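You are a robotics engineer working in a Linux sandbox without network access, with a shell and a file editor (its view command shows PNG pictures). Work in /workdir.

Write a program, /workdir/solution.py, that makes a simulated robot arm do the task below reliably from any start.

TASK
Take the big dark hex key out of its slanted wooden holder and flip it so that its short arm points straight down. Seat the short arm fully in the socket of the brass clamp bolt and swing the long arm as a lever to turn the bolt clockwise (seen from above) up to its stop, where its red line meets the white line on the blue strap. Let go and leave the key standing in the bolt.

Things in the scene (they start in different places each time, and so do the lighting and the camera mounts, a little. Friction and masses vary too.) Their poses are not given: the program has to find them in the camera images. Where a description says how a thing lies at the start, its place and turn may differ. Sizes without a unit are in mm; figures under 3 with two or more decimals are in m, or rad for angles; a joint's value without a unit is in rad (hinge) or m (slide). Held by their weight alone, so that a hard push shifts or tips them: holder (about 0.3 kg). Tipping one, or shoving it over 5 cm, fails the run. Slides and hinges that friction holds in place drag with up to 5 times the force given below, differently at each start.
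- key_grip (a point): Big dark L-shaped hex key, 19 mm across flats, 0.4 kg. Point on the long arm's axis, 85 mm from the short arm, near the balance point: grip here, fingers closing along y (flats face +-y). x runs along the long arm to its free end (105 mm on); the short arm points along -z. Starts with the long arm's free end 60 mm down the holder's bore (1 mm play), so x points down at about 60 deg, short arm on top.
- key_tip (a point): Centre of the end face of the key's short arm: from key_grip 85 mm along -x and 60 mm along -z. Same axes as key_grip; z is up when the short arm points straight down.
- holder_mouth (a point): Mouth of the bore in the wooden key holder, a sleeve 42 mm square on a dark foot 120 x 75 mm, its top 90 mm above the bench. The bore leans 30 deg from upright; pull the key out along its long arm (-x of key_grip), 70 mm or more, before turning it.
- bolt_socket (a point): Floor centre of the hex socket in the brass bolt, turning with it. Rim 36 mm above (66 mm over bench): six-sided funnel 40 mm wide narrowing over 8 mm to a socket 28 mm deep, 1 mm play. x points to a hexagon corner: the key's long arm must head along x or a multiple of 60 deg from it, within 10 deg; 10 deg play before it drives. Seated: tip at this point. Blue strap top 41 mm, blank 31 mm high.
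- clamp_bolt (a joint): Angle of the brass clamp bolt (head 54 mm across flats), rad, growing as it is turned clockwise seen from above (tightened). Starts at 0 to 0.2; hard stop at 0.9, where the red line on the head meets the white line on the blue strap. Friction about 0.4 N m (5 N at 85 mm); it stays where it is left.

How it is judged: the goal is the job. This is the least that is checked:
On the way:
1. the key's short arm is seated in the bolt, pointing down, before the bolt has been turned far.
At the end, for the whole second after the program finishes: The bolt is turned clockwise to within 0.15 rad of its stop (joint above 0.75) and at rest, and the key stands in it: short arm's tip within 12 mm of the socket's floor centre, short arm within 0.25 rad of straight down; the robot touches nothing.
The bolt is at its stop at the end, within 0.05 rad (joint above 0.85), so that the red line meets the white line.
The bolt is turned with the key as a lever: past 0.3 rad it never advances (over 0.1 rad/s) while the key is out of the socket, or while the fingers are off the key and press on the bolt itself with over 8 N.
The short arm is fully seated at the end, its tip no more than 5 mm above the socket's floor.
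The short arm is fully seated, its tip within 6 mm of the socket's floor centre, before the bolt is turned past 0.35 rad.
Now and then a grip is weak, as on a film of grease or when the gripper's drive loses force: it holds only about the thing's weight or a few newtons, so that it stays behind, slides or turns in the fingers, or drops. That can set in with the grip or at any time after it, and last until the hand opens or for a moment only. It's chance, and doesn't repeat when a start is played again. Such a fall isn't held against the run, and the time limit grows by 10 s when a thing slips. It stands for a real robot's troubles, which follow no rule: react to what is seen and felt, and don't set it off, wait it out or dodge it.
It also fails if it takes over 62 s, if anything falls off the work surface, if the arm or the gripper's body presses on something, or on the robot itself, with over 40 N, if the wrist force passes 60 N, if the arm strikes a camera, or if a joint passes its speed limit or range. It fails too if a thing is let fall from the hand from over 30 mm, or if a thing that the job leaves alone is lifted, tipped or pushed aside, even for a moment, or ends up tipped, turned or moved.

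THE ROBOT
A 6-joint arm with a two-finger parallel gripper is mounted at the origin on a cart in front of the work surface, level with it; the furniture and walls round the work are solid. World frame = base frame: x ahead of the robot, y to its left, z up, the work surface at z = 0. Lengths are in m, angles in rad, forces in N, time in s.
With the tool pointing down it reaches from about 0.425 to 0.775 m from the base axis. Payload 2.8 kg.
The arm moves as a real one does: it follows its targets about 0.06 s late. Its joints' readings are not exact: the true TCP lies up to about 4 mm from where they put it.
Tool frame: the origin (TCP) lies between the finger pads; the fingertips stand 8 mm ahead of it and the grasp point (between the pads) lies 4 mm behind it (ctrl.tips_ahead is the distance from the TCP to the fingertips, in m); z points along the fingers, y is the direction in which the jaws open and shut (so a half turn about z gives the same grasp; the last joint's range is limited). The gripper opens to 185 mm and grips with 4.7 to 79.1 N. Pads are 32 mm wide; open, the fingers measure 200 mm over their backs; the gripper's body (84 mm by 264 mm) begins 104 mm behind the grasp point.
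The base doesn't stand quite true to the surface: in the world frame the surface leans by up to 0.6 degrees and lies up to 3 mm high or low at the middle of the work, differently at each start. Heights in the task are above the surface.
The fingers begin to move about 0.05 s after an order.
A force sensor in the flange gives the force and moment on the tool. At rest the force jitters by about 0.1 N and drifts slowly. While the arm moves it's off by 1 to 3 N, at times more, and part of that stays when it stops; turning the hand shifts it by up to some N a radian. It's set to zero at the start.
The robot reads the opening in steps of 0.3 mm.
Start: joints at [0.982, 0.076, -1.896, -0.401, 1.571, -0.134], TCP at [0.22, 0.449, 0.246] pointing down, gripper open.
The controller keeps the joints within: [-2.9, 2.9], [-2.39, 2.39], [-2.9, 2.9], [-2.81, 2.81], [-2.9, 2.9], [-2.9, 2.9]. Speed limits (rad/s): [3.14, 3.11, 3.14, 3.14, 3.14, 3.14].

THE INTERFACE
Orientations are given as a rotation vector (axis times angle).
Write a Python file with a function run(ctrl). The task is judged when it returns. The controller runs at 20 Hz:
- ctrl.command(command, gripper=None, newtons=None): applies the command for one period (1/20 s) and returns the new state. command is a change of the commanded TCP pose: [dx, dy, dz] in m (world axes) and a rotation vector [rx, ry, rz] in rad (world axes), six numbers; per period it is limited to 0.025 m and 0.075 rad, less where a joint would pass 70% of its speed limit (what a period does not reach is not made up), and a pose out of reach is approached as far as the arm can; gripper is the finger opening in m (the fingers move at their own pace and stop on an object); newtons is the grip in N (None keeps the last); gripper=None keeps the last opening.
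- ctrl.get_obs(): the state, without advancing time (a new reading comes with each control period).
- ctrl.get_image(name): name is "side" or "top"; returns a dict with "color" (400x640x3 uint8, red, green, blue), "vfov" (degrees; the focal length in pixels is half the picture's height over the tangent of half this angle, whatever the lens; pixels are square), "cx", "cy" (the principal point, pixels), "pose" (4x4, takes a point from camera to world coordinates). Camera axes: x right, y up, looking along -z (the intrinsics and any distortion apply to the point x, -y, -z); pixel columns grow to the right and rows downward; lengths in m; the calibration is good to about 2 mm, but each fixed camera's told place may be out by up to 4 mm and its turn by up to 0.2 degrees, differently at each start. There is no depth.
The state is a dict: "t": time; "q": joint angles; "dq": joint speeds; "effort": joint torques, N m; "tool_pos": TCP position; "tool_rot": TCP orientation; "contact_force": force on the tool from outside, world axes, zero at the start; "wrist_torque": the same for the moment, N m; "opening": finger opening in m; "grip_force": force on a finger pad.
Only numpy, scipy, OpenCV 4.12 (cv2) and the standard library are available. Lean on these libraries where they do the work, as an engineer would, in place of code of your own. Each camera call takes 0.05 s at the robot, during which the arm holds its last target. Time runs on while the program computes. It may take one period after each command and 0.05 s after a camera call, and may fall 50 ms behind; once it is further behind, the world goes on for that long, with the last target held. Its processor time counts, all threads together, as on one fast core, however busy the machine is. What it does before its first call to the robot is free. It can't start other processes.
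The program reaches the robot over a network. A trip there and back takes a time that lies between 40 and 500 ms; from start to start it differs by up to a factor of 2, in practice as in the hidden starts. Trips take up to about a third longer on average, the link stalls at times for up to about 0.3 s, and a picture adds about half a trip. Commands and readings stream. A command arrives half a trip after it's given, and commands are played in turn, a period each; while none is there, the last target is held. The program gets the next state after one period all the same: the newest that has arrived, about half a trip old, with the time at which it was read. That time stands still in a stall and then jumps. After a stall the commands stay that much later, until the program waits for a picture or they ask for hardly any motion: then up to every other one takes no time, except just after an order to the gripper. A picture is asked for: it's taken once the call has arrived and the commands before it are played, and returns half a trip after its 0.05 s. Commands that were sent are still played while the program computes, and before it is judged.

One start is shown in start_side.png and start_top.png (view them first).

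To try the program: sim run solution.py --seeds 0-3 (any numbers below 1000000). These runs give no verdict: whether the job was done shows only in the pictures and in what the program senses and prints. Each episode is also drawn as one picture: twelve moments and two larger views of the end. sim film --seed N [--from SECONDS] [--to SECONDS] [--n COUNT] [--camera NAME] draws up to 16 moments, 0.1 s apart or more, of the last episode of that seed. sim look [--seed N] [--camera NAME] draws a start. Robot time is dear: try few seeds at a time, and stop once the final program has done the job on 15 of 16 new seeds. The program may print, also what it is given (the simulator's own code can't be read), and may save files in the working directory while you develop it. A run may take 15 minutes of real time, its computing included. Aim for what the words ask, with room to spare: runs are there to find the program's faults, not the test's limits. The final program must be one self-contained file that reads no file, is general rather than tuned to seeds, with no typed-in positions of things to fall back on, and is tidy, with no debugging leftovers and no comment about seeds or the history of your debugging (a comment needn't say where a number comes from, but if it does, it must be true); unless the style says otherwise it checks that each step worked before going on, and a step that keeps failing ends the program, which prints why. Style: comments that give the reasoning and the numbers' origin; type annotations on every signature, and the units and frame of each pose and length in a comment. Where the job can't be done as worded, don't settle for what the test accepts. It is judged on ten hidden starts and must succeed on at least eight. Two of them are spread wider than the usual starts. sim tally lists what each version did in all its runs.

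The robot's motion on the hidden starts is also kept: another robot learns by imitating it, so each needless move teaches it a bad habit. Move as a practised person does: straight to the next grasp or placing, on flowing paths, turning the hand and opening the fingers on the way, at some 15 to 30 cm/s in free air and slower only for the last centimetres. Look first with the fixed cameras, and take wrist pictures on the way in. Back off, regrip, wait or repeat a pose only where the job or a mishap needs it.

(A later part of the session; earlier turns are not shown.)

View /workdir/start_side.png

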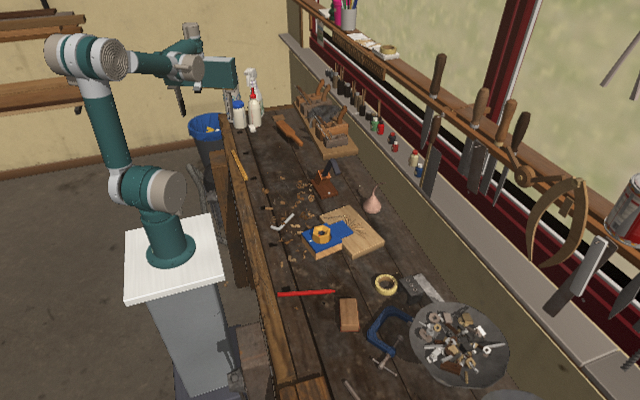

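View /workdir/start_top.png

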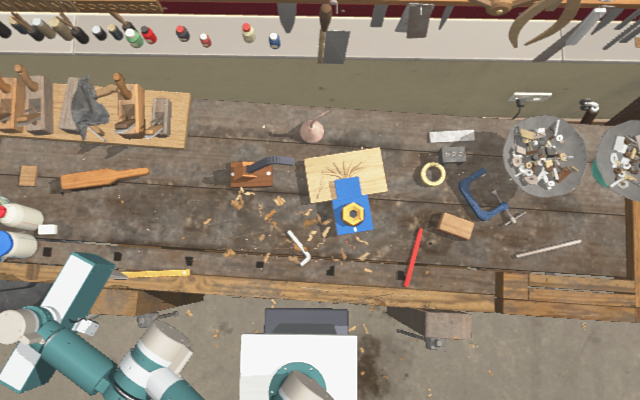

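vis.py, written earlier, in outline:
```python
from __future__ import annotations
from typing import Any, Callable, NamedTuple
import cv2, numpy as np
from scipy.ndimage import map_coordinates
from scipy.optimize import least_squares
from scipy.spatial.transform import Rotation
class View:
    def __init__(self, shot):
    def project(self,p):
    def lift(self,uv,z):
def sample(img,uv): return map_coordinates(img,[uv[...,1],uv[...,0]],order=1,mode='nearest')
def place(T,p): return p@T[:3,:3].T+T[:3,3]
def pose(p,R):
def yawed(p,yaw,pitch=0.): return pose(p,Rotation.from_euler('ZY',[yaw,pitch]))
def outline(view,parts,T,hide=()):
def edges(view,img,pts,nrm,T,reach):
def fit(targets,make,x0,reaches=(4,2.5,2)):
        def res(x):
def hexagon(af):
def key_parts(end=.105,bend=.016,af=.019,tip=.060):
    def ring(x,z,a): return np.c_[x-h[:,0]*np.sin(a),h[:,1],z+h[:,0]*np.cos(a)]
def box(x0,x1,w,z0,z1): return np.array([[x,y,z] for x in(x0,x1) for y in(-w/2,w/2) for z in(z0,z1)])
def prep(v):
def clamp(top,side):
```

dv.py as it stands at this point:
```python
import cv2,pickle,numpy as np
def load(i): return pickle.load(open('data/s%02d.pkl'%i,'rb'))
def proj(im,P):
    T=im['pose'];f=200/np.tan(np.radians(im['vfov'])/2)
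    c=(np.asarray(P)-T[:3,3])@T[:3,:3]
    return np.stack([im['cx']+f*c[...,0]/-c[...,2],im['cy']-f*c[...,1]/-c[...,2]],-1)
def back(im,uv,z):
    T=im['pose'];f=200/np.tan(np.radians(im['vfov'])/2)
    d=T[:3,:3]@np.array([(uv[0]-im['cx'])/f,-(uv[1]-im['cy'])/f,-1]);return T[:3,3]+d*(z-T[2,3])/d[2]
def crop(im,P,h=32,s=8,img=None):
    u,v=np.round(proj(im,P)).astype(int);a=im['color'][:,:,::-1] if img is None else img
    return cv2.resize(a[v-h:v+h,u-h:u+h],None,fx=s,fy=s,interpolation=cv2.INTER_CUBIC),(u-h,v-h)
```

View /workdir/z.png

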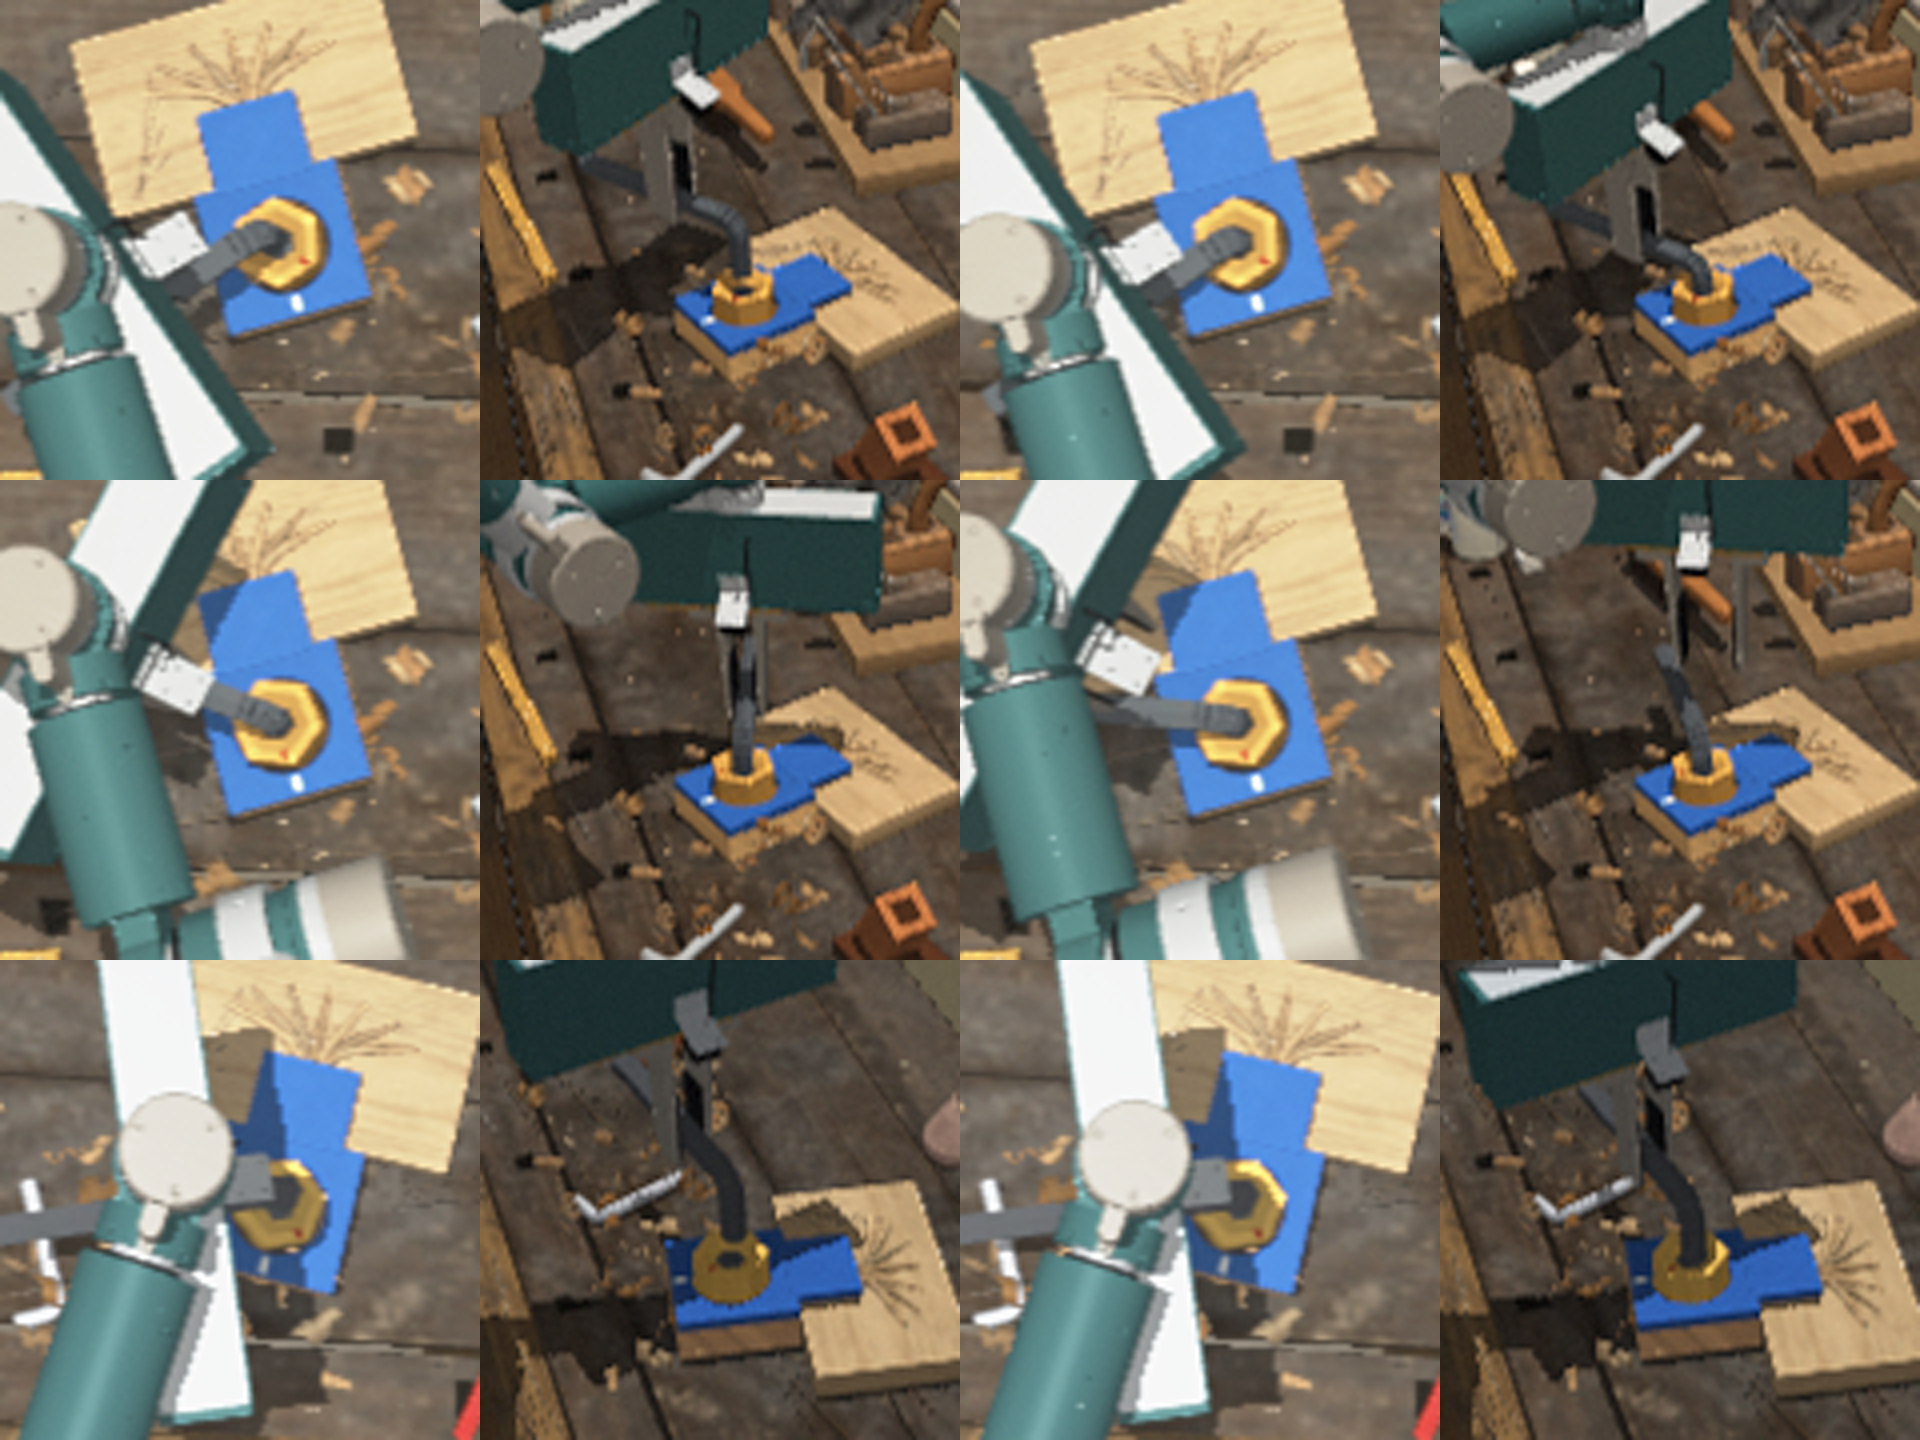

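```bash
cd /workdir; cat > kin.py <<'E'
import pickle,numpy as np
from scipy.spatial.transform import Rotation as R
from scipy.optimize import least_squares
np.set_printoptions(precision=3,suppress=True,linewidth=200)
def fk(q,p):
    d1,a2,a3,a4,d6,o,a1=p
    R1=R.from_euler('z',q[0]);R2=R1*R.from_euler('y',q[1]);R3=R2*R.from_euler('y',-q[2]);R4=R3*R.from_euler('y',q[3])
    e=R1.apply([a1,o,d1])+R2.apply([0,0,a2]);w=e+R3.apply([0,0,a3]);c=w+R4.apply([0,0,a4])
    R5=R4*R.from_euler('z',S[0]*(q[4]-np.pi/2));R6=R5*R.from_euler('x',S[1]*q[5])
    return c+R5.apply([d6,0,0]),R6,e,w,c
L=[o for f in('exp_0.34774.pkl','exp_0.33402.pkl') for _,_,o in pickle.load(open(f,'rb'))[0][::6]]
best=None
for S in((1,1),(1,-1),(-1,1),(-1,-1)):
    r=least_squares(lambda p:np.concatenate([fk(o['q'],p)[0]-o['tool_pos'] for o in L]),[.2,.4,.4,.2,.25,0,0])
    rel=R.concatenate([fk(o['q'],r.x)[1].inv()*R.from_rotvec(o['tool_rot']) for o in L]);sp=(rel*rel[0].inv()).magnitude().max()
    print(S,r.x,r.cost,sp)
    if best is None or sp+r.cost<best[0]: best=(sp+r.cost,S,r.x,rel[0])
_,S,P,RT=best
def ik(p,Rm,q0):
    def f(q):
        a=fk(q,P);return np.r_[a[0]-p,.3*(a[1]*RT*Rm.inv()).as_rotvec()]
    return least_squares(f,q0).x
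if __name__=='__main__':
  F=R.from_euler('x',np.pi)
  for b in(0,15,25,30):
    lo=[];Q=[]
    for x in(.37,.6):
      for y in(-.33,-.1,.1,.28):
        for yaw in(55,90,125):
            Rm=R.from_euler('ZY',[yaw,58-b],degrees=True)*F;q=ik([x,y,.115],Rm,[np.arctan2(y,x),.6,-2,-1,1,-1.5]);a=fk(q,P);lo.append(a[3][2]);Q.append(q)
    print('pick',b,min(lo),np.min(Q,0),np.max(Q,0));lo=[];Q=[]
    for x in(.36,.6):
      for y in(-.27,-.1,.1,.25):
        for yaw in(30,90,120,150):
            Rm=R.from_euler('ZY',[yaw,-b],degrees=True)*F;q=ik([x+.077*np.cos(np.radians(yaw)),y+.077*np.sin(np.radians(yaw)),.085],Rm,[np.arctan2(y,x),.6,-2,-1,1,-1.5]);a=fk(q,P);lo.append(a[3][2]);Q.append(q)
    print('seat',b,min(lo),np.min(Q,0),np.max(Q,0))
E
python3 kin.py
```

```text
(1, 1) [ 0.264  0.364  0.278  0.212  0.272  0.067 -0.   ] 6.041549413033681e-19 1.222322821498136e-15
(1, -1) [ 0.264  0.364  0.278  0.212  0.272  0.067 -0.   ] 6.041549413033681e-19 3.10408837271843
(-1, 1) [-0.119  0.087 -0.019 -0.087 -0.178  0.043  0.556] 0.3335303068432218 2.0104134036151193
(-1, -1) [-0.119  0.087 -0.019 -0.087 -0.178  0.043  0.556] 0.3335303068432218 3.121513162741688
pick 0 0.07971794550466343 [-0.78   0.395 -2.723 -3.647  0.563 -3.045] [ 0.974  1.823  0.     1.094  1.418 -0.166]
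seat 0 0.3566499951768286 [-0.848  0.17  -3.648 -3.945  1.571 -3.466] [ 0.629  1.868 -1.267 -0.552  1.571 -0.059]
pick 15 0.16978930398656317 [-0.806  0.256 -3.265 -4.789  0.82  -3.028] [ 0.89   2.572 -0.     0.891  1.466 -0.244]
seat 15 0.2925593457843349 [-0.797  0.019 -3.748 -3.621  1.501 -3.406] [ 0.469  1.705 -1.542 -0.336  1.832 -0.066]
pick 25 0.2279542170471237 [-0.822  0.19  -3.615 -5.219  0.995 -3.026] [ 0.817  2.604 -0.322  0.626  1.496 -0.295]
seat 25 0.2416787079305025 [-0.877  0.07  -2.814 -2.584  1.467 -3.367] [ 0.447  0.948 -1.242  0.024  2.007 -0.069]
pick 30 0.2558275058894323 [-0.83   0.163 -3.038 -2.939  1.082 -3.027] [ 0.775  1.101 -0.668  0.351  1.51  -0.32 ]
seat 30 0.2143496568033711 [-0.925  0.112 -3.433 -4.893  1.453 -3.349] [ 0.443  2.565 -1.067  0.209  2.094 -0.07 ]
```

```bash
cd /workdir; cat > kin2.py <<'E'
import numpy as np
from scipy.spatial.transform import Rotation as R
np.set_printoptions(precision=2,suppress=True,linewidth=200)
F=R.from_euler('x',np.pi)
def ik(p,Rm):
    z=Rm.apply([0,0,1]);c=np.array(p)-.272*z
    q1=np.arctan2(c[1],c[0])-np.arcsin(.067/np.hypot(*c[:2]));er=np.array([np.cos(q1),np.sin(q1),0]);et=np.array([-er[1],er[0],0])
    l=np.cross(z,et);l/=np.linalg.norm(l);w=c-.212*l
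    r,h=w@er,w[2]-.264;d=np.hypot(r,h);q3=-np.arccos(np.clip((d*d-.364**2-.278**2)/2/.364/.278,-1,1))
    q2=np.arctan2(r,h)-np.arctan2(.278*np.sin(-q3),.364+.278*np.cos(q3));q4=np.arctan2(l@er,l[2])-q2+q3
    return np.array([q1,q2,q3,q4,r,w[2]])
if __name__=='__main__':
  for b in(0,15,20,25,30):
    Q=[ik([r*np.cos(a),r*np.sin(a),.115],R.from_euler('ZY',[yaw,58-b],degrees=True)*F) for r in(.425,.66) for a in np.radians([-35,-10,10,30]) for yaw in(60,90,120)]
    print('pick',b,np.min(Q,0),np.max(Q,0))
    for ys in((38,),(80,140),(-20,)):
      Q=[ik([r*np.cos(a)+.077*np.cos(np.radians(yaw)),r*np.sin(a)+.077*np.sin(np.radians(yaw)),.085],R.from_euler('ZY',[yaw,-b],degrees=True)*F) for r in(.425,.62) for a in np.radians([-30,-10,10,30]) for yaw in ys]
      print('   seat',ys,np.min(Q,0),np.max(Q,0))
E
python3 kin2.py
python3 - <<'E'
from vis import *; from dv import load
np.set_printoptions(precision=3,suppress=True,linewidth=200)
for i in range(24):
    d=load(i);t,s=View(d['top']),View(d['side']);prep(t)
    L=np.log(t.rgb+8);rg=L[...,0]-L[...,1];gb=L[...,1]-L[...,2]
    c=t.project(np.array([[x,y,0] for x in np.linspace(.35,.75,30) for y in np.linspace(-.3,.3,30)]))
    rg-=np.median(sample(rg,c));gb-=np.median(sample(gb,c))
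    m=((rg>.05)&(rg<.25)&(gb<.04)&(gb>-.1)).astype('uint8');m=cv2.morphologyEx(m,cv2.MORPH_CLOSE,np.ones((3,3)));m=cv2.morphologyEx(m,cv2.MORPH_OPEN,cv2.getStructuringElement(cv2.MORPH_ELLIPSE,(13,13)))
    n,lab,st,cen=cv2.connectedComponentsWithStats(m)
    print(i,[(t.lift(cen[k],.02)[:2].round(3).tolist(),int(st[k,4]),round(float(np.median(rg[lab==k])),2),round(float(np.median(gb[lab==k])),2)) for k in range(1,n)])
E
```

```text
pick 0 [-0.54  0.41 -2.7  -3.68  0.1   0.09] [ 0.88  1.76 -0.    1.18  0.74  0.43]
   seat (38,) [-0.52  0.34 -2.35 -1.12  0.24  0.36] [ 0.44  0.78 -1.42 -0.63  0.48  0.36]
   seat (80, 140) [-0.68  0.15 -2.71 -1.29  0.13  0.36] [ 0.54  0.73 -1.53 -0.69  0.46  0.36]
   seat (-20,) [-0.63  0.37 -2.29 -1.09  0.26  0.36] [ 0.34  0.78 -1.42 -0.63  0.48  0.36]
pick 15 [-0.59  0.33 -2.84 -3.55  0.1   0.18] [ 0.79  1.59 -0.    0.96  0.66  0.45]
   seat (38,) [-0.67  0.38 -2.49 -1.73  0.21  0.29] [ 0.42  0.79 -1.74 -0.95  0.42  0.33]
   seat (80, 140) [-0.68  0.12 -2.49 -1.52  0.21  0.32] [ 0.42  0.73 -1.7  -0.41  0.41  0.4 ]
   seat (-20,) [-0.68  0.51 -2.49 -1.75  0.22  0.29] [ 0.41  0.79 -1.74 -1.13  0.42  0.31]
pick 20 [-0.6   0.3  -2.9  -3.4   0.1   0.21] [ 0.75  1.46 -0.    0.89  0.63  0.45]
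   seat (38,) [-0.72  0.41 -2.56 -1.99  0.2   0.27] [ 0.41  0.82 -1.81 -1.02  0.4   0.33]
   seat (80, 140) [-0.71  0.15 -2.55 -1.67  0.2   0.3 ] [ 0.39  0.74 -1.57 -0.24  0.43  0.41]
   seat (-20,) [-0.69  0.6  -2.55 -2.02  0.2   0.27] [ 0.43  0.82 -1.81 -1.27  0.4   0.29]
pick 25 [-0.63  0.28 -2.92 -3.13  0.11  0.24] [ 0.71  1.25 -0.36  0.6   0.6   0.45]
   seat (38,) [-0.77  0.44 -2.62 -2.27  0.19  0.24] [ 0.4   0.86 -1.84 -1.08  0.39  0.32]
   seat (80, 140) [-0.76  0.2  -2.6  -1.83  0.19  0.28] [ 0.36  0.77 -1.43 -0.07  0.46  0.42]
   seat (-20,) [-0.71  0.71 -2.61 -2.3   0.19  0.24] [ 0.46  0.87 -1.86 -1.41  0.39  0.27]
pick 30 [-0.65  0.25 -2.89 -2.75  0.12  0.26] [ 0.66  0.97 -0.69  0.34  0.58  0.44]
   seat (38,) [-0.82  0.48 -2.66 -2.55  0.17  0.22] [ 0.39  0.98 -1.87 -1.13  0.39  0.31]
   seat (80, 140) [-0.8   0.23 -2.65 -1.99  0.18  0.26] [ 0.33  0.8  -1.28  0.1   0.49  0.43]
   seat (-20,) [-0.74  0.84 -2.64 -2.58  0.17  0.21] [ 0.49  1.   -1.89 -1.55  0.38  0.24]
0 [([0.798, -0.956], 289, 0.09, 0.02), ([0.728, -0.026], 433, 0.07, -0.02)]
1 [([0.804, -0.966], 448, 0.08, 0.0), ([0.721, -0.022], 419, 0.07, -0.02)]
2 [([0.808, -0.974], 403, 0.09, 0.01), ([0.722, -0.035], 203, 0.07, -0.03)]
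3 [([0.802, -0.973], 394, 0.09, 0.02), ([0.724, -0.029], 393, 0.07, -0.02)]
4 [([0.801, -0.974], 444, 0.1, 0.02), ([0.719, -0.026], 415, 0.07, -0.03)]
5 [([0.826, -1.001], 165, 0.09, 0.0), ([0.788, -0.964], 181, 0.09, 0.01), ([0.709, -0.025], 180, 0.07, -0.03)]
6 [([0.801, -0.978], 327, 0.07, 0.01), ([0.726, -0.027], 370, 0.06, -0.03)]
7 [([0.811, -0.969], 483, 0.09, 0.02), ([0.727, -0.025], 412, 0.07, -0.03)]
8 [([0.814, -0.991], 393, 0.09, 0.01), ([0.71, -0.025], 217, 0.07, -0.03)]
9 [([0.799, -0.972], 91, 0.08, 0.01), ([0.729, -0.025], 387, 0.06, -0.03)]
10 [([0.825, -1.038], 109, 0.1, 0.03), ([0.805, -0.973], 363, 0.1, 0.02), ([0.76, -1.034], 67, 0.11, 0.03), ([0.724, -0.025], 380, 0.06, -0.02)]
11 [([0.796, -0.969], 256, 0.08, 0.02), ([0.712, -0.029], 323, 0.06, -0.02)]
12 [([0.808, -0.982], 402, 0.09, 0.01), ([0.725, -0.023], 389, 0.07, -0.03)]
13 [([0.795, -0.962], 170, 0.06, 0.02), ([0.727, -0.026], 409, 0.06, -0.02)]
14 [([0.806, -0.976], 292, 0.1, 0.03)]
15 [([0.712, -0.023], 247, 0.06, -0.03)]
16 [([0.8, -0.985], 292, 0.08, 0.0), ([0.723, -0.029], 386, 0.07, -0.03)]
17 [([0.721, -0.024], 389, 0.06, -0.02)]
18 [([0.802, -0.971], 271, 0.09, 0.01), ([0.724, -0.022], 395, 0.07, -0.02)]
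19 [([0.81, -0.975], 360, 0.09, 0.02), ([0.725, -0.02], 385, 0.06, -0.02)]
20 [([0.84, -1.022], 224, 0.09, 0.03), ([0.799, -0.978], 156, 0.1, 0.04)]
21 [([0.802, -0.97], 260, 0.07, 0.01), ([0.729, -0.022], 370, 0.06, -0.03)]
22 [([0.801, -0.976], 440, 0.09, 0.02), ([0.723, -0.028], 399, 0.07, -0.03)]
23 [([0.802, -0.977], 288, 0.08, 0.01), ([0.72, -0.035], 268, 0.07, -0.02)]
```

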